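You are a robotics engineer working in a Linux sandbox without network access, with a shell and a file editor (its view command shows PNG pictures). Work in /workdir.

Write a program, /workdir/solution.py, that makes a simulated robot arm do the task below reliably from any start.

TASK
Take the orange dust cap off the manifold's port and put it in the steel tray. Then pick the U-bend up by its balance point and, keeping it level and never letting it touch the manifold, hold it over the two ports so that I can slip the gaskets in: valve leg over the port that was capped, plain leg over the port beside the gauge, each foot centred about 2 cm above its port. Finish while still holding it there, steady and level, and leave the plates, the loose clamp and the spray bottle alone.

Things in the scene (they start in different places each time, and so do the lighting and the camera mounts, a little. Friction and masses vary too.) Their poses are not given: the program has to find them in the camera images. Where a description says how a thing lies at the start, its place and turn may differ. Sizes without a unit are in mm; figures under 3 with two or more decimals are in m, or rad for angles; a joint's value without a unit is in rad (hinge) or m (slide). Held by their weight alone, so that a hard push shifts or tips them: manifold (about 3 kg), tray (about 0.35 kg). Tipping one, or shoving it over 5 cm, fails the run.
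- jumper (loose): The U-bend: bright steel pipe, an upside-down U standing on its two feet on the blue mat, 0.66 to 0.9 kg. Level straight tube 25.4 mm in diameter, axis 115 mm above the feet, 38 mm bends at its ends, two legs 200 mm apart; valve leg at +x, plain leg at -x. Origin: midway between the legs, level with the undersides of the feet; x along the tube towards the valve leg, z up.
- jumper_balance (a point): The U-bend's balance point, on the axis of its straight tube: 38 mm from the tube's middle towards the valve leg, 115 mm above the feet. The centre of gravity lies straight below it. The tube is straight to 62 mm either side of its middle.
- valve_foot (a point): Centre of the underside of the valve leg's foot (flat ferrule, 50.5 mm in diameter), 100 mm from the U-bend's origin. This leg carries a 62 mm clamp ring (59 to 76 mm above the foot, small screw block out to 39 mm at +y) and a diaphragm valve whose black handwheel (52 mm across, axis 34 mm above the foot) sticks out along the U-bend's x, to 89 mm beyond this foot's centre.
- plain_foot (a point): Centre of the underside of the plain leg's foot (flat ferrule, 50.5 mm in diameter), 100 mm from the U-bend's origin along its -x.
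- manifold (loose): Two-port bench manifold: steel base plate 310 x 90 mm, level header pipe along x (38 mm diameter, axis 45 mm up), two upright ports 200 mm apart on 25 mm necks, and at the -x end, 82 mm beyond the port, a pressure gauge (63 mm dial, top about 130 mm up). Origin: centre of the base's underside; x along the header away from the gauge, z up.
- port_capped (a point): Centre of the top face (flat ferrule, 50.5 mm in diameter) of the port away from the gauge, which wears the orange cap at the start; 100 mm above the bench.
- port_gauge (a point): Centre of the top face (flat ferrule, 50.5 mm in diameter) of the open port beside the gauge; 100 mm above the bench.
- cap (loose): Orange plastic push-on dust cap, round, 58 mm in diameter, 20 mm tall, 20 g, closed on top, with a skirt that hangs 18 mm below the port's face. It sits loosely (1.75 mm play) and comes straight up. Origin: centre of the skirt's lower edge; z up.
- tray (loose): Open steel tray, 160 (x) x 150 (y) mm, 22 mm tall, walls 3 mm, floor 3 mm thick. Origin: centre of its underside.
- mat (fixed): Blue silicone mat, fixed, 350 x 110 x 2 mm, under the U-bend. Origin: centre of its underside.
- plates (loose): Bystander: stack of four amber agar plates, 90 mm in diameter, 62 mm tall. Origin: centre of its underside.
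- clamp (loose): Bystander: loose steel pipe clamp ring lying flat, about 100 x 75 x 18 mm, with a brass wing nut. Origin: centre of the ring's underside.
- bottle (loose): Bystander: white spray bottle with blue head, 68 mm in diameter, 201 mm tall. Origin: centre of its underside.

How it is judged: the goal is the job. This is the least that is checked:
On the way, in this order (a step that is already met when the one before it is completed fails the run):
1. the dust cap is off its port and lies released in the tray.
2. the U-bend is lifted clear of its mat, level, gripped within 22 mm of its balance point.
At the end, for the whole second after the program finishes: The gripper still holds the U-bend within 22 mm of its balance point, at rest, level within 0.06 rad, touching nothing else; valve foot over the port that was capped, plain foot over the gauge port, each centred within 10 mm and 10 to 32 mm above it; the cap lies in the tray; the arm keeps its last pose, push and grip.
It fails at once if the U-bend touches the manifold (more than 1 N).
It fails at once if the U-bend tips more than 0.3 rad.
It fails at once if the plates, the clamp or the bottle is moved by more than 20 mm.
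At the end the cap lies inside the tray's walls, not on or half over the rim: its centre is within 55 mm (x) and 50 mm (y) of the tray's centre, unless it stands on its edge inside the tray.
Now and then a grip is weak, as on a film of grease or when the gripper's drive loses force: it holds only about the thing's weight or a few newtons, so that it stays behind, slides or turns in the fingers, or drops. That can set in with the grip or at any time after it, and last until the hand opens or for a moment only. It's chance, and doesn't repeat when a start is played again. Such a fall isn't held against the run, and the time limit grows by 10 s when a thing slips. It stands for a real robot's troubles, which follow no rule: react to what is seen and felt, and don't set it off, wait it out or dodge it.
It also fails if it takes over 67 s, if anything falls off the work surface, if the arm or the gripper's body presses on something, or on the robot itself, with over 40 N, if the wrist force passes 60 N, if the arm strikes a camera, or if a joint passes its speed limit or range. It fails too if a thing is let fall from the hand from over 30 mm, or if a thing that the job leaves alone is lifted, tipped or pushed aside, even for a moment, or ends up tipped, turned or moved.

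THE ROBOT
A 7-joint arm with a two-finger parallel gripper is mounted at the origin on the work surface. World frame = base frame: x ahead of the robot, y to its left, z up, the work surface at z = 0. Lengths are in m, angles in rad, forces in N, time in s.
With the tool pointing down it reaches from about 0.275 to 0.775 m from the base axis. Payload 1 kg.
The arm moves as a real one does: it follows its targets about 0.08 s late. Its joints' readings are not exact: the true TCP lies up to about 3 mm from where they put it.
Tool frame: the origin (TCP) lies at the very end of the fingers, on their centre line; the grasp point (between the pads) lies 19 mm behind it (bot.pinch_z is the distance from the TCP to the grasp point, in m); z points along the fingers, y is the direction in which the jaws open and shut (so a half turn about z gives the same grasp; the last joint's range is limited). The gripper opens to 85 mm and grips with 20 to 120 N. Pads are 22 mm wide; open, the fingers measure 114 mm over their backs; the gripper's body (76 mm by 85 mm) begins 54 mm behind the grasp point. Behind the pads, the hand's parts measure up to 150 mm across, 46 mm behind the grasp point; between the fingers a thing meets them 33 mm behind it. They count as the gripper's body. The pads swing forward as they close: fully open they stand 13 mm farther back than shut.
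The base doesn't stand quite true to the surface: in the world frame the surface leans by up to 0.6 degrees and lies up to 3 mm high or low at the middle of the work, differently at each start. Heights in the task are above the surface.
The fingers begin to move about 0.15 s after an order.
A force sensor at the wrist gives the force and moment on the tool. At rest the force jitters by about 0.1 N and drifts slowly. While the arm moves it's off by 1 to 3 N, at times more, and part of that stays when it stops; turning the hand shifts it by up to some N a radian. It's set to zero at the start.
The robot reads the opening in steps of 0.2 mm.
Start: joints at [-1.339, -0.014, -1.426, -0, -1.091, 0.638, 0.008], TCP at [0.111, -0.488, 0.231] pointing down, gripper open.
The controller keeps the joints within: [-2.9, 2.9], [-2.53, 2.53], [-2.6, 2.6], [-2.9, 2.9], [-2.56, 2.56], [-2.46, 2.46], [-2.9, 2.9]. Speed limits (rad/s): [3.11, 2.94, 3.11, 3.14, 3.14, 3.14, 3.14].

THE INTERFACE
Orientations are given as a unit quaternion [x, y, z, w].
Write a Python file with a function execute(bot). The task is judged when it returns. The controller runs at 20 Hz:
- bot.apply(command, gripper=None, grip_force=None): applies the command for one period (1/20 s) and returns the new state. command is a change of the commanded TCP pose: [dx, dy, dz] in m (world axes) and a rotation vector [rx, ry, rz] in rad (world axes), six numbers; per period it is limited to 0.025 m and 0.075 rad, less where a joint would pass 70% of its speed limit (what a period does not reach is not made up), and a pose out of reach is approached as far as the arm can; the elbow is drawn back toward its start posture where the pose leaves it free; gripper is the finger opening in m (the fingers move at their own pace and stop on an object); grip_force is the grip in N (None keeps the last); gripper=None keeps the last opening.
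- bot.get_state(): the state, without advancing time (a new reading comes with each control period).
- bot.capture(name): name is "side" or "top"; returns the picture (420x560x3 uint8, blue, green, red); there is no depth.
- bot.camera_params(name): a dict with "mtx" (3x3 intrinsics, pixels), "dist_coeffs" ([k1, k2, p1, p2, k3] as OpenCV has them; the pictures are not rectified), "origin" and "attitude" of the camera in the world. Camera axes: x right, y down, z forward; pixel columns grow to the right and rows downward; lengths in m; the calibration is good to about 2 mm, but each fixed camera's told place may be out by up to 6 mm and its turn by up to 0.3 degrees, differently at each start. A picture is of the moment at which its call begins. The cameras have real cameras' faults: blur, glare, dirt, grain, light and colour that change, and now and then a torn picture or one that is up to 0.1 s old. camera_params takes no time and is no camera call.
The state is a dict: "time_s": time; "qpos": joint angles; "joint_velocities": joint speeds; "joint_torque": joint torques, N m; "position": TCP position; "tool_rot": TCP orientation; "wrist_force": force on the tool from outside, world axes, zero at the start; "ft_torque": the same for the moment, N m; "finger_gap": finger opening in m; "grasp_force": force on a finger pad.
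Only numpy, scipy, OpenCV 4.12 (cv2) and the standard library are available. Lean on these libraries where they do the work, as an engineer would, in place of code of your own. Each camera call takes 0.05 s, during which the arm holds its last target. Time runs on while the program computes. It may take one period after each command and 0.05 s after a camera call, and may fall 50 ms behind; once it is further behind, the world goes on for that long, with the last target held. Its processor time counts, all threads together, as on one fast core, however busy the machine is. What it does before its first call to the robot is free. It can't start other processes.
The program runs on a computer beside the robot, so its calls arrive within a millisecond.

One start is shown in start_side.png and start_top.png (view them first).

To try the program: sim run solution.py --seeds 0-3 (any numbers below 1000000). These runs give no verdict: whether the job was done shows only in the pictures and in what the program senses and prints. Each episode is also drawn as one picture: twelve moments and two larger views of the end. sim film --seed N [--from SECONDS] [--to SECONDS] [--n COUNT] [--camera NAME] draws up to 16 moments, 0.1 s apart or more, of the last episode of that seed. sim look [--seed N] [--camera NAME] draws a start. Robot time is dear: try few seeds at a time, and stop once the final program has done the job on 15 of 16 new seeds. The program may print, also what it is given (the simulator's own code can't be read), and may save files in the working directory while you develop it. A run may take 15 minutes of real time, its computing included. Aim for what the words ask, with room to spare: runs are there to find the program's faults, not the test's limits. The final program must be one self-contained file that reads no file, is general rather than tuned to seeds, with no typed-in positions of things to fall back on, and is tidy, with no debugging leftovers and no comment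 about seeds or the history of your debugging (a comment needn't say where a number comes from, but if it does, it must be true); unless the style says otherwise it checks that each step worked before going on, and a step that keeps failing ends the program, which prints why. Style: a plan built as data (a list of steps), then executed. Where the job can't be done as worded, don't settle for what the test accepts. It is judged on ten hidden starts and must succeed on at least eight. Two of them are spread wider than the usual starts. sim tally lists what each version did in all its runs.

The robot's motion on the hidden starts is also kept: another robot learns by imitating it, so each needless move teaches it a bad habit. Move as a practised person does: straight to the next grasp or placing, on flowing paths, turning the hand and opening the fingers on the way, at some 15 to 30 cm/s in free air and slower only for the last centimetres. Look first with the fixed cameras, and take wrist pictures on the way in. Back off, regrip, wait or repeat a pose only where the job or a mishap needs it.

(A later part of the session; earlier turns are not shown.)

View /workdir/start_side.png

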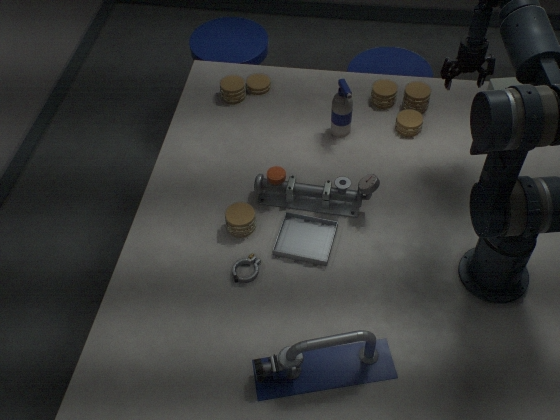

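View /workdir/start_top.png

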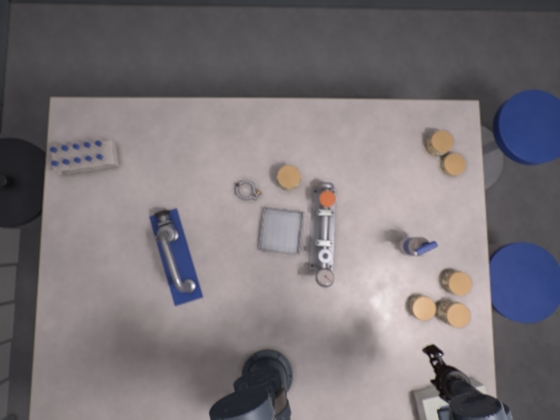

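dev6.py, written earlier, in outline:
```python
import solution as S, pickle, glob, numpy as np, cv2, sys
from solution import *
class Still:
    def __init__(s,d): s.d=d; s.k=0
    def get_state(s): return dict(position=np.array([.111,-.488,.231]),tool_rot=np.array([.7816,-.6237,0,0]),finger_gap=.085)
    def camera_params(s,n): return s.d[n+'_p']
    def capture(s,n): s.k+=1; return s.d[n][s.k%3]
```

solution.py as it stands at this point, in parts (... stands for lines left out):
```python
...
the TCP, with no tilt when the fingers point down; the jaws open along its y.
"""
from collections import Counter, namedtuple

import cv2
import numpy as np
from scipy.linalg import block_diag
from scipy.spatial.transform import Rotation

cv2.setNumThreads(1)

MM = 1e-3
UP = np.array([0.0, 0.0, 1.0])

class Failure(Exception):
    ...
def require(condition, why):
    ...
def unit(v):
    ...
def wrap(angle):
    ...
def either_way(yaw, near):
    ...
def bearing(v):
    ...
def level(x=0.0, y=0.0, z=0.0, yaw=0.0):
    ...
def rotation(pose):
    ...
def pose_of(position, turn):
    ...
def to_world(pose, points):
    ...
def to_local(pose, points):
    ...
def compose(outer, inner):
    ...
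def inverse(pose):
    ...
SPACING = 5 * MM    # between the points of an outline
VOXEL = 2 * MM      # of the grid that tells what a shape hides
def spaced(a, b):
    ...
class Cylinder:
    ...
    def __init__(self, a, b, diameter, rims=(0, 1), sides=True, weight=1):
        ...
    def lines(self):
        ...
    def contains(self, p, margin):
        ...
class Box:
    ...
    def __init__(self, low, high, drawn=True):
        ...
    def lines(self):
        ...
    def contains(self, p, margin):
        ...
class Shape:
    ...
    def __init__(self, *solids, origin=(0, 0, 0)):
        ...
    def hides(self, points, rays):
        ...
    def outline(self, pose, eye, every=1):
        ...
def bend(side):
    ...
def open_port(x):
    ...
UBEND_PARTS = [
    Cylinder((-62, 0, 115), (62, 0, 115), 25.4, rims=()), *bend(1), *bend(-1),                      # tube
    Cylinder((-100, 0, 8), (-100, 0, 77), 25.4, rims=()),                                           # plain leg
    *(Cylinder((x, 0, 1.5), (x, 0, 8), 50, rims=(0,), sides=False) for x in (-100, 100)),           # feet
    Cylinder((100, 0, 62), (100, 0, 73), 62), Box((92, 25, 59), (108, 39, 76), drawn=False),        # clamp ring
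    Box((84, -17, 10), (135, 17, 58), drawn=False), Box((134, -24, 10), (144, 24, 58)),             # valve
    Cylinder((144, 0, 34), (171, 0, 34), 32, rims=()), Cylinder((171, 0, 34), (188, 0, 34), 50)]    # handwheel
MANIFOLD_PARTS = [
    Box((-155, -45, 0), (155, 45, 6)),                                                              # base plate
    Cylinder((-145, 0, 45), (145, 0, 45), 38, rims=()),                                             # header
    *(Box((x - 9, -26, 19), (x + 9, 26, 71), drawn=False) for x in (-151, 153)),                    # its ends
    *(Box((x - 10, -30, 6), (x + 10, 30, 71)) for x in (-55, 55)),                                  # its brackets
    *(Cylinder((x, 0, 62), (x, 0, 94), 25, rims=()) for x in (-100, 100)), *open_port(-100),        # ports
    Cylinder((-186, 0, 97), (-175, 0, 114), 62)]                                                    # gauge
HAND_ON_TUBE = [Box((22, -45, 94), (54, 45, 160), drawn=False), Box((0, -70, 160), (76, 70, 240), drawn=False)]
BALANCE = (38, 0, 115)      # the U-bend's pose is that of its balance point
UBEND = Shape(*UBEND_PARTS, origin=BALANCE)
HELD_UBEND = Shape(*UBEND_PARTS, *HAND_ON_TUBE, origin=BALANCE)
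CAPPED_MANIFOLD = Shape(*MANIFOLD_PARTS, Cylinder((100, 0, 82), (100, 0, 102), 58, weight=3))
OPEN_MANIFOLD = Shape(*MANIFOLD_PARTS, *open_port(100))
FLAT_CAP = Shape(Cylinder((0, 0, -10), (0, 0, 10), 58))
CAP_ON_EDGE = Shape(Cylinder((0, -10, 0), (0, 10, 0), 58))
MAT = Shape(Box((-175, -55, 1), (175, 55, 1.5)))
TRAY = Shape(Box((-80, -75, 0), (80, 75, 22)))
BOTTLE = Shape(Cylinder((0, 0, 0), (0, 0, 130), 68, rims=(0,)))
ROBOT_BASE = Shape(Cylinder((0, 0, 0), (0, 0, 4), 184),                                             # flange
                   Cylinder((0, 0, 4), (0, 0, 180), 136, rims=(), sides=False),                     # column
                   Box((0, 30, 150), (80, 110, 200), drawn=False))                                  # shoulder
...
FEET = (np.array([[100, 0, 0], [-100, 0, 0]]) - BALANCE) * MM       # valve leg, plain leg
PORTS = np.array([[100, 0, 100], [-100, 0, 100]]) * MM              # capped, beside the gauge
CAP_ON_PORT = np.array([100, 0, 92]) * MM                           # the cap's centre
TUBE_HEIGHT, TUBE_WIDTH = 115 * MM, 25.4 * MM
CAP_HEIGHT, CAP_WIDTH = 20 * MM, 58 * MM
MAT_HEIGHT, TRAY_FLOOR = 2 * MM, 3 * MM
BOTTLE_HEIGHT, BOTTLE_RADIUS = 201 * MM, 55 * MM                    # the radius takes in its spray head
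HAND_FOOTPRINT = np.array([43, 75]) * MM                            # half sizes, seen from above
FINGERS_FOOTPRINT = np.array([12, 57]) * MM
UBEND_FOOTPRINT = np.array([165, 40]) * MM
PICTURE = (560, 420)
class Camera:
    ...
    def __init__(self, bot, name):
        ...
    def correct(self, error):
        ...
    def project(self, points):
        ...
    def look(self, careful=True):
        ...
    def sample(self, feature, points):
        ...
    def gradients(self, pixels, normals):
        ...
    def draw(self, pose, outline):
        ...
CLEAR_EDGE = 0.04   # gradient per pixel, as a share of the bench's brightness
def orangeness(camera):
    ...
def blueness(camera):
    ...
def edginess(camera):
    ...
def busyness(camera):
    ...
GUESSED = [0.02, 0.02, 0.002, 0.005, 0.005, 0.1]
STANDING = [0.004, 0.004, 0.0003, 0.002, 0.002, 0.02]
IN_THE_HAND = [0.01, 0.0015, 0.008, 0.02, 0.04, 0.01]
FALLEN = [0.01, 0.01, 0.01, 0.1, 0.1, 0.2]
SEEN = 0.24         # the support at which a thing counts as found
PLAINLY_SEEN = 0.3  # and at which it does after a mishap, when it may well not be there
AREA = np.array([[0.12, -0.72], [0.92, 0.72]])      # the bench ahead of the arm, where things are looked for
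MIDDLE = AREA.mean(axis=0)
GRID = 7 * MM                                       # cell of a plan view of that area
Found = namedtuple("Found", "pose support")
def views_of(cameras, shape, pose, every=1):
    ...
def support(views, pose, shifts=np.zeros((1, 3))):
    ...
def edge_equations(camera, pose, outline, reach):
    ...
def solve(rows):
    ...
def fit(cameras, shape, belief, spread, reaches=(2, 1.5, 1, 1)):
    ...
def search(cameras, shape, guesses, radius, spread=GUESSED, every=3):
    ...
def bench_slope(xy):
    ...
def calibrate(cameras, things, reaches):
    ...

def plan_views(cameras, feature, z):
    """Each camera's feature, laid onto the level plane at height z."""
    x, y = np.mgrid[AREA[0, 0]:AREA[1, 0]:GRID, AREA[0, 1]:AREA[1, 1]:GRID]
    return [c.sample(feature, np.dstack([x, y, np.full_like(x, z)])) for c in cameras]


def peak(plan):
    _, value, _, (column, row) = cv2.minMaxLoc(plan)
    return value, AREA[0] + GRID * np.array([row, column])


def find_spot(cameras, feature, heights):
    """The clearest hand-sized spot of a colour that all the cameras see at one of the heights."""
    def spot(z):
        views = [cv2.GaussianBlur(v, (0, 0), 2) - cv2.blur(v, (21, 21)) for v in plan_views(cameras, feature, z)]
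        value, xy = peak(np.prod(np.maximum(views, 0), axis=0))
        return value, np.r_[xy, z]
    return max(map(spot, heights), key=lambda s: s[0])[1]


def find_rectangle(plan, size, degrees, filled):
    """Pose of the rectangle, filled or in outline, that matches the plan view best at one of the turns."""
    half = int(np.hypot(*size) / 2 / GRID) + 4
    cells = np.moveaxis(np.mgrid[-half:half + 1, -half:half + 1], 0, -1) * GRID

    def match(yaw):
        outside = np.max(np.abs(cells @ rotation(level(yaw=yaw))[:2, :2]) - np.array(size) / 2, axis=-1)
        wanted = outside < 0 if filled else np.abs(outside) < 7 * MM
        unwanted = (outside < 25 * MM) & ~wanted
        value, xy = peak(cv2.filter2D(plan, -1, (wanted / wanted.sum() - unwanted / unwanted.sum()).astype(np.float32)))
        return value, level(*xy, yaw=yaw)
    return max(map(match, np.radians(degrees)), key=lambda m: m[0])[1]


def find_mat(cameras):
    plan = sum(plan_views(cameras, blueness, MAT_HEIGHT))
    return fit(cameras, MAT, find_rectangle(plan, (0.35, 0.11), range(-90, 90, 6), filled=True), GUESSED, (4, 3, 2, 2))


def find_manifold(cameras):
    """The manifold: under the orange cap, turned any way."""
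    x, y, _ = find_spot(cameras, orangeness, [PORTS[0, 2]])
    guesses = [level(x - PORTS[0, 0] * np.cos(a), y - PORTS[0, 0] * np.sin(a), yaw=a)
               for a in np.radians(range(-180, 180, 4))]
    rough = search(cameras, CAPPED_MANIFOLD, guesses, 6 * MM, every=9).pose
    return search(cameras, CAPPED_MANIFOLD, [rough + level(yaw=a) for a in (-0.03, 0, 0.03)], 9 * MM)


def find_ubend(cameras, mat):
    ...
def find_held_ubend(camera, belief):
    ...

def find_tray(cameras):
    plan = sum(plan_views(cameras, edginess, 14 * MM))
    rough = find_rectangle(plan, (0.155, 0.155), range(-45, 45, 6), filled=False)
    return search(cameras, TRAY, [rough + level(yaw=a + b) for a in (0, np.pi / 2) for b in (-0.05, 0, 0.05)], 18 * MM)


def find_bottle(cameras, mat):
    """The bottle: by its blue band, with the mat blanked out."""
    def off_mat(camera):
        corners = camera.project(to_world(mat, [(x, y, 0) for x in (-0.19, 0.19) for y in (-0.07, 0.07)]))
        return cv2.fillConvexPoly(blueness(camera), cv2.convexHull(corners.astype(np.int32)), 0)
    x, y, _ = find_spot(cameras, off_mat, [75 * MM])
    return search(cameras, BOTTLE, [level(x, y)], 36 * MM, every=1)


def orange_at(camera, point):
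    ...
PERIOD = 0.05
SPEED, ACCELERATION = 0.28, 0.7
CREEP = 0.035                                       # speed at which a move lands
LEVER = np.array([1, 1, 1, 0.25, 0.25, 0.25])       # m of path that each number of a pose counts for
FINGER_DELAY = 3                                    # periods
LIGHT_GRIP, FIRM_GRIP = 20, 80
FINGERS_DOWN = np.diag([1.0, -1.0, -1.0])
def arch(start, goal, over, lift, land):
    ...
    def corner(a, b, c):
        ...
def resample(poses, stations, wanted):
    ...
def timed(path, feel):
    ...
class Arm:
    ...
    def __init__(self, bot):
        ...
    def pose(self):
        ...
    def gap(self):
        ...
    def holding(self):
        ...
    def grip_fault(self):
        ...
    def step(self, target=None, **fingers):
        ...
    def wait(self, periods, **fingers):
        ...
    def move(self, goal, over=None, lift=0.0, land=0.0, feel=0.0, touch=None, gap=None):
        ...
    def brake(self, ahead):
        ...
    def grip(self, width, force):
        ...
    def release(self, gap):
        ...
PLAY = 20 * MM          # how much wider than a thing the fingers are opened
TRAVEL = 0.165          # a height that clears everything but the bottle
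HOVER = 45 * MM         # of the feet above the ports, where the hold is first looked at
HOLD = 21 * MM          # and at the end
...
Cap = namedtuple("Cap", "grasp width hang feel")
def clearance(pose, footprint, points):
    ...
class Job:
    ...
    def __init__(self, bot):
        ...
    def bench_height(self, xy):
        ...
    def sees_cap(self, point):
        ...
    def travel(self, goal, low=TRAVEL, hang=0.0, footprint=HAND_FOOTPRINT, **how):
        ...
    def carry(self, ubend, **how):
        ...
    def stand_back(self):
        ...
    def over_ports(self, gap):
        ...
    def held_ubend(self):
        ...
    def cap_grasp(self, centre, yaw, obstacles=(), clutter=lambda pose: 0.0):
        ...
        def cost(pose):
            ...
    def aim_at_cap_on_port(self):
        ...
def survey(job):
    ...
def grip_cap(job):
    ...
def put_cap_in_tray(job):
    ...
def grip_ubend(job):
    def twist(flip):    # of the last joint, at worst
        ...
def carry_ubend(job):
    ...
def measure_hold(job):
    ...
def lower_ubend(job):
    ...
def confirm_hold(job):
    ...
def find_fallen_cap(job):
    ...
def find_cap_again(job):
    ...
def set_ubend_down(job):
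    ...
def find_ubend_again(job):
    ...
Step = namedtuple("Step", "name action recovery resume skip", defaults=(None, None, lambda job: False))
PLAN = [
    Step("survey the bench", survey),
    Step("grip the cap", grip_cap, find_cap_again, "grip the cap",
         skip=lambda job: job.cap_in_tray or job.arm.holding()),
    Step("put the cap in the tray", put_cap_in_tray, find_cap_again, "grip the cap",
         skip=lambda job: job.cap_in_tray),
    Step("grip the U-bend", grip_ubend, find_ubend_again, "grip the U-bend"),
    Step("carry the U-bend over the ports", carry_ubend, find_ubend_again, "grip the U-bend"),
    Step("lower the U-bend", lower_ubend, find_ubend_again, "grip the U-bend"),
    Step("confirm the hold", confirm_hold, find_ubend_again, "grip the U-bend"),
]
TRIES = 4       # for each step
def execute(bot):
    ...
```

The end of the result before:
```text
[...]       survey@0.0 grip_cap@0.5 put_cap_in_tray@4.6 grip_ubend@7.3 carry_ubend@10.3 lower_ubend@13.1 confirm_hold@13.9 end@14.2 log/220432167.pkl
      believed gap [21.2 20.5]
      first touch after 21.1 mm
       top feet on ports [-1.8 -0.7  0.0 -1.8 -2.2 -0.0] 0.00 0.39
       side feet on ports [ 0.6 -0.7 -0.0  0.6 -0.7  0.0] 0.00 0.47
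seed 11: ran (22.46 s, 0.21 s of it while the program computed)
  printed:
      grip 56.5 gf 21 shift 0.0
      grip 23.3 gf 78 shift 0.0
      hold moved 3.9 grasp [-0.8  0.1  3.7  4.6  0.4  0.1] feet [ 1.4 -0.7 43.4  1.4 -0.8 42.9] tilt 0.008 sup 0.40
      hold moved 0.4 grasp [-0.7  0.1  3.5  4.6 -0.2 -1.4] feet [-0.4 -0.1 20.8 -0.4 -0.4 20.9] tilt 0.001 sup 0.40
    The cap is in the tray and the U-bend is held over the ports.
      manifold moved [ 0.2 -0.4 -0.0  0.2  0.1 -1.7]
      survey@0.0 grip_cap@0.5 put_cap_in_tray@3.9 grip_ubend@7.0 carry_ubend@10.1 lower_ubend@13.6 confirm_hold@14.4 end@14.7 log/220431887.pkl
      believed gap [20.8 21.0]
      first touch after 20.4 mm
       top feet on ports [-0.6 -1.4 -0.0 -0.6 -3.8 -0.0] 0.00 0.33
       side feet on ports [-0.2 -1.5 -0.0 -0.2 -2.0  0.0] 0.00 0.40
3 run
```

```bash
cd /workdir; python3 - <<'E'
s=open('solution.py').read()
def rep(a,b):
    global s
    assert s.count(a)==1,(a,s.count(a)); s=s.replace(a,b)
def cut(a,b,new):
    global s
    i=s.index(a); j=s.index(b,i); s=s[:i]+new+s[j:]
cut("def find_rectangle","def find_manifold",'''def find_rectangles(plan, size, degrees, filled):
    """Poses, the best first, at which a rectangle, filled or in outline, matches the plan view."""
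    half = int(np.hypot(*size) / 2 / GRID) + 4
    cells = np.moveaxis(np.mgrid[-half:half + 1, -half:half + 1], 0, -1) * GRID

    def match(yaw):
        outside = np.max(np.abs(cells @ rotation(level(yaw=yaw))[:2, :2]) - np.array(size) / 2, axis=-1)
        wanted = outside < 0 if filled else np.abs(outside) < 7 * MM
        unwanted = (outside < 25 * MM) & ~wanted
        return cv2.filter2D(plan, -1, (wanted / wanted.sum() - unwanted / unwanted.sum()).astype(np.float32))
    yaws = np.radians(degrees)
    matches = np.array([match(yaw) for yaw in yaws])
    best = matches.max(axis=0)
    peaks = np.argwhere(best == maximum_filter(best, size=15))
    peaks = sorted(peaks, key=lambda cell: -best[tuple(cell)])
    return [level(*AREA[0] + GRID * cell, yaw=yaws[matches[:, cell[0], cell[1]].argmax()]) for cell in peaks[:3]]


def find_mat(cameras):
    plan = sum(plan_views(cameras, blueness, MAT_HEIGHT))
    rough = find_rectangles(plan, (0.35, 0.11), range(-90, 90, 6), filled=True)[0]
    return fit(cameras, MAT, rough, GUESSED, (4, 3, 2, 2))


''')
cut("    rough = find_rectangle(plan, (0.155","def find_bottle",'''    guesses = [rough + level(yaw=a + b) for rough in find_rectangles(plan, (0.155, 0.155), range(-45, 45, 6), False)
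               for a in (0, np.pi / 2) for b in (-0.05, 0, 0.05)]
    return search(cameras, TRAY, guesses, 18 * MM)


''')
cut("def peak(plan)","def find_spot","")
rep('''        value, xy = peak(np.prod(np.maximum(views, 0), axis=0))
        return value, np.r_[xy, z]''','''        _, value, _, (column, row) = cv2.minMaxLoc(np.prod(np.maximum(views, 0), axis=0))
        return value, np.r_[AREA[0] + GRID * np.array([row, column]), z]''')
rep("from scipy.spatial","from scipy.ndimage import maximum_filter\nfrom scipy.spatial")
open('solution.py','w').write(s)
E
python3 dev6.py | cut -c1-130; awk 'length>120{print FILENAME": "FNR}' solution.py; sed -n '/^# -* the arm/,$p' solution.py
```

```text
s00 [43 44 27 42 46 60 39 36 72 75] [[514, -341, -16], [478, 313, -33], [490, -22, -2], [509, -513, 0]] [-0.2  7.2  2.1] o 0.18 0
s01 [44 43 35 39 47 56 36 37 74 74] [[485, -210, -14], [521, 337, -14], [631, 35, -7], [376, -539, 0]] [1.0 4.5 0.9] o 0.20 0
s02 [47 48 37 38 49 54 28 41 66 73] [[518, -346, -14], [542, 207, -20], [601, -46, 3], [478, -523, 0]] [-1.0  1.3  2.2] o 0.24 0
s03 [44 47 30 42 58 63 39 37 72 77] [[476, -347, 16], [603, 177, 8], [551, -77, -5], [430, -497, 0]] [-1.0 -0.7  3.0] o 0.21 0
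s04 [42 47 35 42 45 52 34 35 69 68] [[500, -368, 3], [540, 334, 30], [484, -75, -5], [385, -500, 0]] [-0.5  0.2 -3.0] o 0.21 0
s05 [48 48 39 37 60 52 24 40 73 73] [[413, -303, -9], [619, 177, -15], [544, -90, 12], [446, -537, 0]] [ 0.4  4.7 -2.4] o 0.16 0
s06 [44 49 37 39 45 51 27 40 71 74] [[568, -197, -4], [482, 343, 23], [463, -36, -2], [446, -532, 0]] [ 1.2  1.2 -0.2] o 0.18 0
s07 [43 43 33 42 42 59 33 25 72 75] [[467, -338, -7], [490, 394, -11], [453, 71, -10], [504, -590, 0]] [-1.1  3.3 -0.0] o 0.16 0
s08 [44 46 46 38 43 39 30 47 72 72] [[521, -154, 10], [557, 224, -18], [434, -5, 3], [484, -577, 0]] [0.1 0.4 0.3] o 0.17 0
s09 [34 42 41 43 39 40 25 44 49 64] [[413, -394, -16], [605, 239, -8], [632, -7, 2], [494, -588, 0]] [-1.4 -2.3  0.2] o 0.20 0
s10 [36 38 35 40 49 62 29 38 71 74] [[430, -359, 10], [524, 347, -28], [594, 79, 6], [485, -544, 0]] [-1.0  0.2  4.7] o 0.19 0
s11 [46 47 37 34 42 63 29 37 73 76] [[563, -221, -12], [573, 220, -21], [475, 35, 9], [469, -546, 0]] [-1.8  2.2  2.0] o 0.21 0
t44127530 [38 50 38 47 50 57 22 39 72 74] [[576, -168, 11], [615, 213, 25], [405, 5, -8], [464, -546, 0]] [ 1.4 -5.4 -0.2] o 0.20 
t44256239 [43 42 41 43 36 39 25 29 64 53] [[456, -339, -1], [480, 378, 11], [604, 60, 8], [470, -546, 0]] [ 0.2  3.5 -0.9] o 0.13 
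t44499665 [44 48 42 44 57 54 23 40 73 72] [[494, -344, -6], [452, 216, -36], [536, -57, 0], [484, -564, 0]] [ 0.7  2.5 -2.6] o 0.2
t44523268 [47 46 38 40 53 50 34 48 74 71] [[474, -187, 5], [505, 293, 6], [434, -27, 97], [418, -532, 0]] [ 0.3 -3.7 -1.4] o 0.15 
t44973237 [36 49 39 38 55 59 39 56 70 66] [[539, -188, 3], [518, 276, -6], [550, -15, 8], [438, -558, 0]] [-0.3 -6.8 -2.7] o 0.10 
t45136370 [30 41 42 39 36 47 35 43 75 72] [[476, -214, -7], [473, 361, 36], [593, 68, -9], [399, -526, 0]] [ 0.4  4.1 -0.5] o 0.16
t45360539 [37 46 42 46 49 56 31 40 60 76] [[485, -265, 5], [435, 332, 4], [590, 79, 9], [522, -488, 0]] [-0.4  1.7  2.1] o 0.17 0
t45490555 [42 44 34 41 57 60 33 34 72 73] [[568, -254, 8], [594, 233, 13], [425, -98, -4], [528, -533, 0]] [-0.6 -5.5 -0.4] o 0.18
t45494270 [48 46 41 42 47 48 30 36 74 71] [[504, -351, 7], [456, 383, 38], [493, 53, 3], [443, -517, 0]] [1.0 5.1 2.3] o 0.19 0
t45779833 [42 45 41 42 52 57 41 37 72 75] [[412, -357, 0], [610, 236, 6], [470, -79, -7], [462, -514, 0]] [ 1.1  6.2 -2.5] o 0.21 
t45786114 [44 47 38 39 52 56 42 50 75 75] [[541, -288, 5], [507, 278, 3], [452, -10, 9], [509, -574, 0]] [-0.4 -1.1 -0.2] o 0.17 0
t46150652 [45 47 38 41 50 53 33 43 75 74] [[465, -419, -4], [519, 256, 31], [445, -55, -2], [405, -579, 0]] [-0.5 -4.2  2.2] o 0.2
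t46159778 [40 45 40 44 45 59 15 38 74 74] [[501, -210, -13], [595, 193, 8], [560, -16, 6], [455, -534, 0]] [-0.4 -0.3  1.8] o 0.19
t46291227 [41 47 33 47 54 63 18 48 72 75] [[438, -321, -6], [481, 398, 6], [527, -77, -6], [453, -562, 0]] [ 1.0 -0.6 -0.1] o 0.19
t46841168 [42 41 42 45 47 55 33 44 73 69] [[558, -171, -16], [566, 285, 25], [543, 20, -11], [508, -481, 0]] [ 1.5  3.7 -0.1] o 0.
t46847670 [41 48 42 44 38 41 39 49 69 62] [[474, -350, 1], [603, 178, 8], [430, -43, -10], [516, -603, 0]] [ 0.5 -1.4 -2.2] o 0.20
t46939528 [42 46 38 40 49 65 34 35 75 79] [[534, -265, -15], [462, 300, -4], [443, -23, -8], [514, -536, 0]] [-0.6 -6.4  1.2] o 0.
t47267345 [48 49 37 42 54 39 24 50 66 74] [[485, -373, 16], [494, 378, -10], [480, 90, -9], [451, -562, 0]] [0.9 7.2 1.7] o 0.21 0
t47506521 [42 44 34 38 59 65 32 40 72 75] [[498, -363, 12], [542, 362, 8], [517, -56, 1], [405, -548, 0]] [ 2.1 -1.2 -0.0] o 0.18 
t47933872 [39 38 38 38 53 48 33 34 74 73] [[424, -386, -8], [540, 353, -7], [452, 29, 100], [402, -585, 0]] [ 0.0 -4.3  0.6] o 0.1
t48035724 [49 50 37 42 54 57 25 44 76 78] [[419, -311, -3], [510, 321, -7], [459, 0, 6], [451, -534, 0]] [-0.1 -0.8  2.9] o 0.19 0
t48259408 [44 46 41 35 49 55 29 34 68 71] [[409, -272, 7], [623, 203, -24], [455, -71, 9], [493, -531, 0]] [-1.7 -1.1  0.5] o 0.13
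t48408731 [45 45 37 37 52 61 27 30 66 71] [[561, -211, -8], [553, 338, -24], [639, -19, -2], [444, -501, 0]] [-1.0  0.7  3.3] o 0.
t48729596 [40 44 39 42 53 44 30 40 77 77] [[530, -295, -14], [493, 318, 9], [428, 14, -4], [484, -595, 0]] [-1.0  0.8  2.9] o 0.20
# ---------------------------------------------------------------------------- the arm

PERIOD = 0.05
SPEED, ACCELERATION = 0.28, 0.7
CREEP = 0.035                                       # speed at which a move lands
LEVER = np.array([1, 1, 1, 0.25, 0.25, 0.25])       # m of path that each number of a pose counts for
FINGER_DELAY = 3                                    # periods
LIGHT_GRIP, FIRM_GRIP = 20, 80
FINGERS_DOWN = np.diag([1.0, -1.0, -1.0])


def arch(start, goal, over, lift, land):
    """A path that rises straight by lift, sweeps across at the height over, and comes straight down by land."""
    def corner(a, b, c):
        t = np.linspace(0, 1, 60)[:, None]
        return (1 - t) ** 2 * a + 2 * t * (1 - t) * b + t ** 2 * c
    up, down = start + level(z=max(over - start[2], 0)), goal + level(z=max(over - goal[2], land))
    cut = (down - up) * min(0.12 / np.linalg.norm((down - up) * LEVER), 0.5)
    return np.vstack([start, corner(start + level(z=min(lift, up[2] - start[2])), up, up + cut),
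                      corner(down - cut, down, goal + level(z=land)), goal])


def resample(poses, stations, wanted):
    return np.array([np.interp(wanted, stations, column) for column in poses.T]).T


def timed(path, feel):
    """One pose a period along the path, easing off at both ends and in the bends, and creeping the last feel."""
    along = np.r_[0, np.cumsum(np.linalg.norm(np.diff(path * LEVER, axis=0), axis=1))]
    s, ds = np.linspace(0, along[-1] + 1e-6, max(int(along[-1] / (2 * MM)), 5), retstep=True)
    poses = resample(path, along, s)
    bends = np.linalg.norm(np.gradient(np.gradient(poses * LEVER, ds, axis=0), ds, axis=0), axis=1)
    limit = np.minimum(CREEP + 4 * np.minimum(s[-1] - s - feel, s).clip(0), SPEED) ** 2
    limit = np.minimum(limit, 1.4 * ACCELERATION / (bends + 1e-6))
    limit[[0, -1]] = 0
    gain = 2 * ACCELERATION * s
    v = np.sqrt(np.minimum(np.minimum.accumulate(limit - gain) + gain,
                           np.minimum.accumulate((limit + gain)[::-1])[::-1] - gain).clip(0))
    times = np.r_[0, np.cumsum(2 * ds / (v[1:] + v[:-1]))]
    return resample(poses, times, np.linspace(0, times[-1], int(np.ceil(times[-1] / PERIOD)) + 1)[1:])


class Arm:
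    """Moves and grips, and all the while feels whether what is held is still held."""

    def __init__(self, bot):
        self.bot, self.state = bot, bot.get_state()
        self.target = self.pose()
        self.held_gap = None    # the finger gap of the present grip, if there is one
        self.least_grip = 0.0   # the pad force below which that grip counts as slack

    def pose(self):
        return pose_of(self.state["position"], Rotation.from_quat(self.state["tool_rot"]).as_matrix() @ FINGERS_DOWN)

    @property
    def gap(self):
        return self.state["finger_gap"]

    def holding(self):
        return self.held_gap is not None and self.gap > self.held_gap - 5 * MM

    def grip_fault(self):
        if self.held_gap is not None and not self.holding():
            return "it has slipped out of the fingers"
        if self.state["grasp_force"] < self.least_grip:
            return "the grip has gone slack"
        return None

    def step(self, target=None, **fingers):
        target = self.target if target is None else target
        turn = Rotation.from_matrix(rotation(target) @ rotation(self.target).T).as_rotvec()
        self.state = self.bot.apply(np.r_[target[:3] - self.target[:3], turn], **fingers)
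        self.target = target

    def wait(self, periods, **fingers):
        for _ in range(periods):
            self.step(**fingers)
            fault = self.grip_fault()
            require(not fault, fault)

    def move(self, goal, over=None, lift=0.0, land=0.0, feel=0.0, touch=None, gap=None):
        """Move to the goal, arching over a height if one is given; the fingers go to the gap on the way.

        Returns False if, in the last 3 cm, an upward push of more than touch ended the move early."""
        start, goal = self.target.copy(), goal.copy()
        for pose in (start, goal):      # the yaw nearest to the arm's bearing keeps the last joint in range
            pose[5] = bearing(pose) + wrap(pose[5] - bearing(pose))
        aside = np.linalg.norm(((goal - start) * LEVER)[[0, 1, 5]])
        path = arch(start, goal, over, lift, land) if over and aside > 12 * MM else np.array([start, goal])
        poses = timed(path, feel)
        pushes = [self.state["wrist_force"][2]]
        for i, pose in enumerate(poses):
            self.step(pose, gripper=gap if np.linalg.norm(pose[:3] - start[:3]) > 2 * lift else None)
            pushes.append(self.state["wrist_force"][2])
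            fault = self.grip_fault()
            if fault:
                self.brake(poses[i:])
                raise Failure(fault)
            landing = np.linalg.norm(pose[:3] - goal[:3]) < 0.03
            if touch and landing and pushes[-1] - np.median(pushes[-12:]) > touch:
                self.step(self.pose())
                return False
        if np.linalg.norm(self.state["position"] - goal[:3]) > 15 * MM:
            self.target = self.pose()
            raise Failure("the arm did not get where it was sent")
        return True

    def brake(self, ahead):
        """Come to a stop along the poses that lie ahead."""
        speed = np.linalg.norm(ahead[:2, :3][-1] - ahead[0, :3]) / PERIOD
        rates = np.linspace(1, 0, 3 + int(speed / (1.4 * ACCELERATION) / PERIOD))[1:-1]
        for pose in resample(ahead, np.arange(len(ahead)), np.cumsum(rates)):
            self.step(pose)

    def grip(self, width, force):
        """Close on a thing of known width, moving over to centre on it if one pad touches early.

        Returns how far the hand moved over."""
        jaws, shift = rotation(self.target)[:, 1], np.zeros(3)
        nearly = width + 2 * MM
        for order in [*np.arange(self.gap - 3 * MM, nearly, -3 * MM)] + [nearly] * (FINGER_DELAY + 1):
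            before = self.state
            self.step(gripper=order, grip_force=LIGHT_GRIP)
            if not shift.any() and self.state["grasp_force"] > 0.25:
                side = np.sign((self.state["wrist_force"] - before["wrist_force"]) @ jaws)
                lag = (self.state["position"] - self.target[:3]) @ jaws
                shift = jaws * (lag + side * ((self.gap + before["finger_gap"]) / 2 - width) / 2)
                self.step(self.target + level(*shift))
        self.wait(FINGER_DELAY + 2, gripper=0.0, grip_force=force)
        require(abs(self.gap - width) < 6 * MM, f"the fingers closed to {self.gap / MM:.0f} mm, not on the thing")
        self.held_gap = self.gap
        return shift

    def release(self, gap):
        """Open the fingers, and wait until they have let go."""
        self.held_gap, self.least_grip = None, 0.0
        for _ in range(30):
            self.step(gripper=gap, grip_force=LIGHT_GRIP)
            if self.gap > gap - 5 * MM:
                return
        raise Failure("the fingers do not open")


# ---------------------------------------------------------------------------- the job

PLAY = 20 * MM          # how much wider than a thing the fingers are opened
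TRAVEL = 0.165          # a height that clears everything but the bottle
HOVER = 45 * MM         # of the feet above the ports, where the hold is first looked at
HOLD = 21 * MM          # and at the end

# How to grip the cap: the hand's pose, the cap's width and reach below the TCP, and the last stretch to creep.
Cap = namedtuple("Cap", "grasp width hang feel")


def clearance(pose, footprint, points):
    """Distance, seen from above, from a rectangle round the pose to the nearest of the points."""
    offsets = to_local(level(*pose[:2], yaw=pose[5]), np.atleast_2d(points))[:, :2]
    return np.linalg.norm(np.maximum(np.abs(offsets) - footprint, 0), axis=1).min()


class Job:
    """The robot and what is known of the scene."""

    def __init__(self, bot):
        self.arm, self.pinch = Arm(bot), bot.pinch_z
        self.top, self.side = self.cameras = [Camera(bot, "top"), Camera(bot, "side")]
        self.bench = self.manifold = self.tray = self.bottle = None
        self.ubend = None       # where it stands, or last stood
        self.grasp = None       # the hand's pose in the U-bend's frame
        self.cap = None
        self.cap_orange = None  # how orange the cap looks to the side camera
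        self.cap_in_tray = self.regripped = False

    def bench_height(self, xy):
        return bench_slope(xy) @ self.bench

    def sees_cap(self, point):
        return orange_at(self.side, point) > 0.3 * self.cap_orange

    def travel(self, goal, low=TRAVEL, hang=0.0, footprint=HAND_FOOTPRINT, **how):
        """Arch to the goal with the load's underside at the height low, or higher if the bottle is in the way."""
        way = np.linspace(self.arm.target, goal, 20)
        way[:, 5] = way[0, 5] + np.linspace(0, wrap(goal[5] - way[0, 5]), 20)
        if min(clearance(pose, footprint, self.bottle) for pose in way) < BOTTLE_RADIUS + 15 * MM:
            low = BOTTLE_HEIGHT + 30 * MM
        return self.arm.move(goal, over=low + hang, **how)

    def carry(self, ubend, **how):
        """Carry the U-bend to a pose."""
        return self.travel(compose(ubend, self.grasp), hang=TUBE_HEIGHT - self.pinch, footprint=UBEND_FOOTPRINT,
                           lift=0.04, **how)

    def stand_back(self):
        """Swing the arm out of both cameras' way, and look."""
        yaw = bearing(self.arm.target) - 0.7
        self.travel(level(0.45 * np.cos(yaw), 0.45 * np.sin(yaw), 0.26, yaw), low=0.26, lift=0.04)
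        for camera in self.cameras:
            camera.look()

    def over_ports(self, gap):
        """The U-bend's pose with its feet centred that far above the ports."""
        return compose(self.manifold, level(*(PORTS[0] - FEET[0] + gap * UP)))

    def held_ubend(self):
        return compose(self.arm.pose(), inverse(self.grasp))

    def cap_grasp(self, centre, yaw, obstacles=(), clutter=lambda pose: 0.0):
        """The hand's pose on the flat cap, turned as near to the yaw as the things round it allow.

        An obstacle is (the footprint that must keep clear of it, its points, by how much)."""
        def cost(pose):
            overlap = sum(max(room - clearance(pose, footprint, points), 0) for footprint, points, room
                          in [(HAND_FOOTPRINT, self.bottle, BOTTLE_RADIUS + 10 * MM), *obstacles])
            return 50 * overlap + clutter(pose) + 0.03 * abs(pose[5] - yaw)
        yaw = either_way(yaw, bearing(centre))
        z = max(centre[2] - CAP_HEIGHT / 2, self.bench_height(centre) + 2 * MM)
        return min((level(*centre[:2], z, yaw + a) for a in np.radians(range(-75, 91, 15))), key=cost)

    def aim_at_cap_on_port(self):
        self.cap = Cap(self.cap_grasp(to_world(self.manifold, CAP_ON_PORT), self.manifold[5]), CAP_WIDTH, 0.0, 0.0)


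def survey(job):
    cameras = job.cameras
    for camera in cameras:
        camera.correct(np.zeros(6))
        camera.look()
    mat = find_mat(cameras)
    require(mat.support > SEEN, "the mat is not to be seen")
    _, (mat,) = calibrate(cameras, [(MAT, mat.pose, 0)], (4, 3, 2, 1.5))
    found = {"manifold": find_manifold(cameras), "U-bend": find_ubend(cameras, mat), "tray": find_tray(cameras)}
    for name, thing in found.items():
        require(thing.support > SEEN, f"the {name} is not to be seen")
    job.bench, (job.manifold, job.ubend, job.tray, _) = calibrate(
        cameras, [(CAPPED_MANIFOLD, found["manifold"].pose, 0),
                  (UBEND, found["U-bend"].pose, MAT_HEIGHT + TUBE_HEIGHT),
                  (TRAY, found["tray"].pose, 0), (MAT, mat, 0)], (2, 1.5, 1, 1, 0.8))
    job.bottle = find_bottle(cameras, mat).pose[:3]
    job.cap_orange = orange_at(job.side, to_world(job.manifold, CAP_ON_PORT))
    job.aim_at_cap_on_port()


def grip_cap(job):
    grasp, width, _, feel = job.cap
    require(job.travel(grasp, land=0.03, feel=feel, touch=10, gap=width + PLAY), "a finger came down on something")
    shift = job.arm.grip(width, LIGHT_GRIP)
    if np.linalg.norm(to_local(job.manifold, grasp[:3] + CAP_HEIGHT / 2 * UP) - CAP_ON_PORT) < 2 * MM:
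        # The port has been felt, which says more about where it is than the cameras' calibration does.
        job.manifold = job.manifold + level(*shift)
        job.side.correct(job.side.error + level(*shift))


def put_cap_in_tray(job):
    yaw = (job.arm.target[5] + either_way(job.ubend[5], job.arm.target[5])) / 2     # halfway to the next grasp
    goal = level(*to_world(job.tray, (TRAY_FLOOR + 3 * MM + job.cap.hang) * UP), yaw)
    job.travel(goal, low=0.15, hang=job.cap.hang, lift=0.025, land=0.03, touch=7)
    job.arm.release(job.cap.width + 16 * MM)
    for careful in (False, True):
        job.side.look(careful)
        job.cap_in_tray = job.sees_cap(to_world(job.tray, CAP_HEIGHT * UP))
        if job.cap_in_tray:
            return
    raise Failure("the cap is not to be seen in the tray")


def grip_ubend(job):
    def twist(flip):    # of the last joint, at worst
        return max(abs(wrap(thing[5] + flip - bearing(thing))) for thing in (job.ubend, job.manifold))
    job.grasp = level(z=-job.pinch, yaw=min((0, np.pi), key=twist))
    require(job.travel(compose(job.ubend, job.grasp), lift=0.03, land=0.04, touch=10, gap=TUBE_WIDTH + PLAY),
            "a finger came down on something")
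    job.ubend = job.ubend + level(*job.arm.grip(TUBE_WIDTH, FIRM_GRIP))
    job.arm.least_grip = 0.4 * FIRM_GRIP
    require(not job.arm.grip_fault(), "the grip is slack")


def carry_ubend(job):
    job.carry(job.over_ports(HOVER))


def measure_hold(job):
    """See how the U-bend hangs in the hand. Returns how far its feet are from where they were thought to be."""
    arm = job.arm
    for _ in range(2):
        arm.wait(2)
        hand = arm.pose()
        job.side.look()
        arm.wait(1)
        hand = compose(hand, compose(inverse(hand), arm.pose()) / 3)     # as it was for the middle picture
        belief = compose(hand, inverse(job.grasp))
        ubend = find_held_ubend(job.side, belief)
        if ubend.support > SEEN:
            job.grasp = compose(inverse(ubend.pose), hand)
            return np.linalg.norm(to_world(ubend.pose, FEET) - to_world(belief, FEET), axis=1).max()
    print("The side camera can't make out the U-bend in the hand; going by the feel of the grip.")
    return 0.0


def lower_ubend(job):
    # An offset that a fresh grip doesn't cure is the cameras' own, so more is allowed then.
    require(measure_hold(job) < (16 if job.regripped else 9) * MM, "it has shifted in the fingers")
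    manifold = fit([job.side], OPEN_MANIFOLD, job.manifold, STANDING)
    if manifold.support > SEEN:
        job.manifold = manifold.pose
    job.arm.move(compose(job.over_ports(HOLD), job.grasp))


def confirm_hold(job):
    for _ in range(3):
        require(measure_hold(job) < 6 * MM, "it is sliding in the fingers")
        ubend = job.held_ubend()
        miss = to_local(job.manifold, to_world(ubend, FEET)) - PORTS - HOLD * UP
        if np.abs(miss).max() < 4 * MM and np.linalg.norm(ubend[3:5]) < 0.03:
            return
        job.arm.move(compose(job.over_ports(HOLD), job.grasp))
    raise Failure("the feet do not settle over the ports")


# ---------------------------------------------------------------------------- after a mishap

def find_fallen_cap(job):
    """Find the cap wherever it has come to lie, flat or on its edge, and plan how to grip it there."""
    spot = find_spot(job.cameras, orangeness, np.arange(0.015, 0.12, 0.01))
    lying = [level(*spot) - level(z=dz) for dz in (0, 6 * MM, 12 * MM)]
    upright = [level(*spot[:2], job.bench_height(spot) + CAP_WIDTH / 2, a) for a in np.radians(range(0, 180, 15))]
    flat = search(job.cameras, FLAT_CAP, lying, 12 * MM, FALLEN, every=1)
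    on_edge = search(job.cameras, CAP_ON_EDGE, upright, 15 * MM, FALLEN, every=1)
    pose, found = max(flat, on_edge, key=lambda f: f.support)
    require(found > SEEN and job.sees_cap(pose[:3]), "the cap is not to be seen anywhere")
    in_tray = np.abs(to_local(job.tray, pose[:3]))
    job.cap_in_tray = in_tray[:2].max() < 46 * MM and in_tray[2] < 40 * MM
    if on_edge.support > flat.support:
        grasp = level(*pose[:2], pose[2] - 14 * MM, either_way(pose[5], bearing(pose)))
        job.cap = Cap(grasp, CAP_HEIGHT, CAP_WIDTH / 2 - 14 * MM, 25 * MM)
        return
    spine = np.linspace((-0.19, 0, 0), (0.15, 0, 0), 35)
    obstacles = [(FINGERS_FOOTPRINT, to_world(job.tray, TRAY.points), 15 * MM),
                 (HAND_FOOTPRINT, to_world(job.manifold, spine), 45 * MM),
                 (HAND_FOOTPRINT, to_world(job.ubend, spine), 45 * MM)]
    fingers = np.array([[(x, side * y, 0) for x in np.linspace(-16, 16, 7) for side in (-1, 1)]
                        for y in np.linspace(40, 64, 7)]) * MM
    grasp = job.cap_grasp(pose[:3], bearing(pose), obstacles if pose[2] < 0.08 else (),
                          clutter=lambda hand: job.top.sample(busyness, to_world(hand, fingers)).mean())
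    job.cap = Cap(grasp, CAP_WIDTH, 0.0, 25 * MM)


def find_cap_again(job):
    """The cap is still in the hand, or has stayed on its port, or lies wherever it fell."""
    if job.arm.holding():
        return
    job.arm.release(CAP_WIDTH + PLAY)
    job.side.look()
    on_port = to_world(job.manifold, CAP_ON_PORT)
    cap = fit([job.side], FLAT_CAP, level(*on_port), STANDING)
    in_place = cap.support > SEEN * 2 / 3 and np.linalg.norm(cap.pose[:3] - on_port) < 4 * MM    # the hand hides some
    if in_place and job.sees_cap(on_port):
        job.aim_at_cap_on_port()
    else:
        job.stand_back()
        find_fallen_cap(job)


def set_ubend_down(job):
    """Stand the U-bend where it was picked up, feeling for the mat in case it hangs low."""
    arm = job.arm
    arm.least_grip = 0.0
    ubend, landing = job.ubend - level(z=MM), dict(land=25 * MM, feel=25 * MM, touch=7)
    if np.linalg.norm(job.held_ubend()[:2] - ubend[:2]) < 0.12:     # not yet at its full height: no need to rise
        arm.move(compose(ubend, job.grasp), over=arm.target[2], **landing)
    else:
        job.carry(ubend, **landing)


def find_ubend_again(job):
    """Let go of the U-bend safely, and see where it stands."""
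    arm = job.arm
    if arm.holding():
        try:
            set_ubend_down(job)
        except Failure as why:
            print(f"While setting the U-bend down: {why}.")
            require(not arm.holding(), "the U-bend can't be set down")
    last = job.ubend if arm.held_gap is None else job.held_ubend()
    last = level(*last[:2], job.bench_height(last) + MAT_HEIGHT + TUBE_HEIGHT, last[5])
    arm.release(TUBE_WIDTH + PLAY)
    job.side.look()
    guesses = [pose + level(yaw=a) for pose in (last, job.ubend) for a in np.linspace(-0.1, 0.1, 5)]
    found = search([job.side], HELD_UBEND, guesses, 21 * MM, [*GUESSED[:2], *STANDING[2:5], GUESSED[5]])
    if found.support < PLAINLY_SEEN:
        job.stand_back()
        found = search(job.cameras, UBEND, [last + level(yaw=a) for a in np.linspace(-0.6, 0.6, 21)], 0.09)
        require(found.support > PLAINLY_SEEN, "the U-bend is no longer standing on the bench")
    job.ubend, job.regripped = found.pose, True


# ---------------------------------------------------------------------------- the plan

# A step that fails is followed by its recovery, and the plan goes on at the step named by resume.
Step = namedtuple("Step", "name action recovery resume skip", defaults=(None, None, lambda job: False))

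PLAN = [
    Step("survey the bench", survey),
    Step("grip the cap", grip_cap, find_cap_again, "grip the cap",
         skip=lambda job: job.cap_in_tray or job.arm.holding()),
    Step("put the cap in the tray", put_cap_in_tray, find_cap_again, "grip the cap",
         skip=lambda job: job.cap_in_tray),
    Step("grip the U-bend", grip_ubend, find_ubend_again, "grip the U-bend"),
    Step("carry the U-bend over the ports", carry_ubend, find_ubend_again, "grip the U-bend"),
    Step("lower the U-bend", lower_ubend, find_ubend_again, "grip the U-bend"),
    Step("confirm the hold", confirm_hold, find_ubend_again, "grip the U-bend"),
]
TRIES = 4       # for each step


def execute(bot):
    job, failures, index = Job(bot), Counter(), 0
    names = [step.name for step in PLAN]
    while index < len(PLAN):
        step = PLAN[index]
        try:
            if not step.skip(job):
                step.action(job)
            index += 1
        except Failure as why:
            print(f"Could not {step.name}: {why}.")
            failures[step.name] += 1
            try:
                require(failures[step.name] < TRIES, f"that has now failed {TRIES} times")
                if step.recovery:
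                    step.recovery(job)
            except Failure as end:
                print(f"Stopping: {end}.")
                return
            index = names.index(step.resume or step.name)
    print("The cap is in the tray and the U-bend is held over the ports.")
```

```bash
cd /workdir; python3 - <<'E'
s=open('solution.py').read()
def rep(a,b):
    global s
    assert s.count(a)==1,(a,s.count(a)); s=s.replace(a,b)
rep('''    def move(self, goal''','''    def settle(self):
        """Wait until the hand has come to rest."""
        for _ in range(10):
            before = self.state["position"]
            self.wait(3)
            if np.linalg.norm(self.state["position"] - before) < 0.6 * MM:
                return
        raise Failure("the arm does not come to rest")

    def move(self, goal''')
rep('''    for _ in range(3):
        require(measure_hold(job) < 6 * MM, "it is sliding in the fingers")
        ubend = job.held_ubend()
        miss = to_local(job.manifold, to_world(ubend, FEET)) - PORTS - HOLD * UP
        if np.abs(miss).max() < 4 * MM and np.linalg.norm(ubend[3:5]) < 0.03:
            return
''','''    for _ in range(3):
        job.arm.settle()
        require(measure_hold(job) < 6 * MM, "it is sliding in the fingers")
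        ubend = job.held_ubend()
        feet, tilt = to_local(job.manifold, to_world(ubend, FEET)) - PORTS, np.linalg.norm(ubend[3:5])
        if np.abs(feet - HOLD * UP).max() < 4 * MM and tilt < 0.03:
            print(f"Holding the feet {feet[0, 2] / MM:.0f} and {feet[1, 2] / MM:.0f} mm above the ports, within "
                  f"{np.linalg.norm(feet[:, :2], axis=1).max() / MM:.1f} mm of centre, tilted {tilt:.3f} rad.")
            return
''')
rep('''    for _ in range(2):
        arm.wait(2)
        hand = arm.pose()''','''    for _ in range(2):
        hand = arm.pose()''')
rep('''    job.carry(job.over_ports(HOVER))
''','''    job.carry(job.over_ports(HOVER))
    job.arm.wait(2)     # the arm follows its target late
''')
rep('''    in_tray = np.abs(to_local(job.tray, pose[:3]))
    job.cap_in_tray = in_tray[:2].max() < 46 * MM and in_tray[2] < 40 * MM
    if on_edge.support > flat.support:
''','''    standing = on_edge.support > flat.support
    *across, height = to_local(job.tray, pose[:3])
    on_floor = height < TRAY_FLOOR + (CAP_WIDTH if standing else CAP_HEIGHT) / 2 + 6 * MM
    job.cap_in_tray = on_floor and np.abs(across).max() < (65 if standing else 49) * MM
    if standing:
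''')
rep('''        speed = np.linalg.norm(ahead[:2, :3][-1] - ahead[0, :3]) / PERIOD''','''        speed = np.linalg.norm(np.diff(ahead[:2, :3], axis=0)) / PERIOD''')
rep('''    """One pose a period along the path, easing off at both ends and in the bends, and creeping the last feel."""''','''    """One pose a period along the path, easing off at both ends and in the bends; feel is a last stretch crept."""''')
rep('''    limit[[0, -1]] = 0
    gain = 2 * ACCELERATION * s
''','''    limit[[0, -1]] = 0
    gain = 2 * ACCELERATION * s     # squared speeds may rise, or fall, no faster than this along the path
''')
rep('''    print("The cap is in the tray and the U-bend is held over the ports.")''','''    print("Done: the cap is in the tray and the U-bend is held over the ports.")''')
open('solution.py','w').write(s)
E
cat > dev12.py <<'E'
from dev6 import *
d=pickle.load(open('data/s00.pkl','rb')); rng=np.random.default_rng(0); U=rng.uniform
class Ideal(Still):
    def __init__(s): super().__init__(d); s.st=super().get_state(); s.st.update(wrist_force=np.zeros(3),grasp_force=0.); s.P=[]; s.C=[]
    def get_state(s): return s.st
    def apply(s,c,**k):
        s.st=dict(s.st,position=s.st['position']+c[:3],tool_rot=(Rotation.from_rotvec(c[3:])*Rotation.from_quat(s.st['tool_rot'])).as_quat()); s.C.append(c); s.P.append(job.arm.pose()); return s.st
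worst=[];mx=np.zeros(2)
while len(worst)<250:
    m=level(U(.38,.61),U(-.46,-.12),0,U(-.5,.5)); b=np.array([U(.3,.62),U(-.62,-.38),0])
    if clearance(m,[.2,.045],b)<.055 or clearance(m,[.2,.045],b)>.15: continue
    bot=Ideal(); job=Job(bot); job.bench=np.zeros(3); job.manifold=m; job.bottle=b; job.aim_at_cap_on_port()
    job.travel(job.cap.grasp,land=.03); job.travel(level(U(.4,.66),U(-.1,.1),.006,0),low=.15,lift=.025,land=.03)
    # fingers 12x54 from the tips up, knuckles 22x75 from 50 mm, body 43x43 from 70 mm; bottle radius 45, top 204
    c=min(max(clearance(p,np.array(f),b)-.045,p[2]+h-.204) for p in bot.P for f,h in (([.012,.054],.004),([.022,.075],.05),([.043,.043],.07)))
    worst.append((c*1e3,np.degrees(job.cap.grasp[5]-m[5]),np.linalg.norm(job.cap.grasp[:2]-b[:2])*1e3)); C=np.array(bot.C); mx=np.maximum(mx,[np.linalg.norm(C[:,:3],axis=1).max(),np.linalg.norm(C[:,3:],axis=1).max()])
print(np.array(sorted(worst))[:10],mx*1e3)
E
python3 dev12.py
for m in cap_stay cap_drop2 ub_slack; do python3 -c "print(open('faults.py').read()%'$m')" > f.py; cat solution.py f.py after.py harness.py > run_$m.py; done
sim run run_cap_drop2.py --seeds 5 | grep -v drawn;  sim run run_ub_slack.py --seeds 12 | grep -v drawn
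```

```text
[[ 16.8  30.0 123.2]
 [ 17.1  30.0 125.1]
 [ 17.1   0.0 144.3]
 [ 17.2  15.0 148.2]
 [ 17.4  45.0 120.7]
 [ 17.7  60.0 109.5]
 [ 18.2 -75.0 107.1]
 [ 19.2 -75.0 117.7]
 [ 19.2   0.0 159.0]
 [ 19.4  15.0 141.4]] [14.0 48.0]
seed 5: ran (26.19 s, 0.44 s of it while the program computed)
  peaks (forces smoothed over 0.04 s; joint_speed as a share of its limit): {'wrist_N': 14.38, 'joint_speed': 0.29}
  printed:
      grip 57.0 gf 21 shift 0.0
    Could not put the cap in the tray: it has slipped out of the fingers.
      grip 56.7 gf 20 shift 0.0
      grip 23.5 gf 78 shift 0.0
      hold moved 1.8 grasp [ 1.1  0.1 -1.1 -5.2 -1.5 -0.0] feet [-0.6  0.7 48.3 -0.6  0.5 48.1] tilt 0.008 sup 0.43
      hold moved 0.4 grasp [ 1.1  0.2 -1.1 -6.8 -3.6  0.3] feet [-0.4 -0.0 20.7 -0.4 -0.0 21.1] tilt 0.006 sup 0.43
    Holding the feet 21 and 21 mm above the ports, within 0.4 mm of centre, tilted 0.006 rad.
    Done: the cap is in the tray and the U-bend is held over the ports.
      manifold moved [ 0.5 -0.5 -0.0  0.1  0.1  1.9]
      survey@0.0 grip_cap@0.6 put_cap_in_tray@4.3 find_cap_again@6.2 grip_cap@9.7 put_cap_in_tray@13.4 grip_ubend@16.0 carry_ubend@19.4 lower_ubend@23.3 confirm_hold@24.1 end@24.6 log/220749414.pkl
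      top camera: valve offset from belief [-3.4  0.2 -0.0] sup 0.39
1 run
seed 12: ran (23.65 s, 0.15 s of it while the program computed)
  peaks (forces smoothed over 0.04 s; joint_speed as a share of its limit): {'wrist_N': 15.89, 'joint_speed': 0.19}
  printed:
      grip 57.2 gf 20 shift 1.4
      grip 23.3 gf 78 shift -2.5
    Could not carry the U-bend over the ports: the grip has gone slack.
      grip 23.3 gf 78 shift -2.0
      hold moved 1.2 grasp [ 0.6  0.2 -0.9 -4.5  4.7  1.0] feet [ 0.6  0.3 48.5  0.6  0.3 47.1] tilt 0.009 sup 0.49
      hold moved 0.6 grasp [ 0.8  0.3 -0.5 -6.3  3.4  1.7] feet [-0.8 -0.9 20.4 -0.8 -0.5 20.6] tilt 0.002 sup 0.45
    Holding the feet 20 and 21 mm above the ports, within 1.2 mm of centre, tilted 0.002 rad.
    Done: the cap is in the tray and the U-bend is held over the ports.
      manifold moved [-0.2  0.1 -0.0  0.1 -0.2 -5.2]
      survey@0.0 grip_cap@0.5 put_cap_in_tray@4.0 grip_ubend@7.0 carry_ubend@10.4 find_ubend_again@12.6 grip_ubend@15.9 carry_ubend@16.9 lower_ubend@20.8 confirm_hold@21.6 end@22.1 log/220883810.pkl
      top camera: valve offset from belief [-3.7  2.2  0.0] sup 0.39
1 run
```

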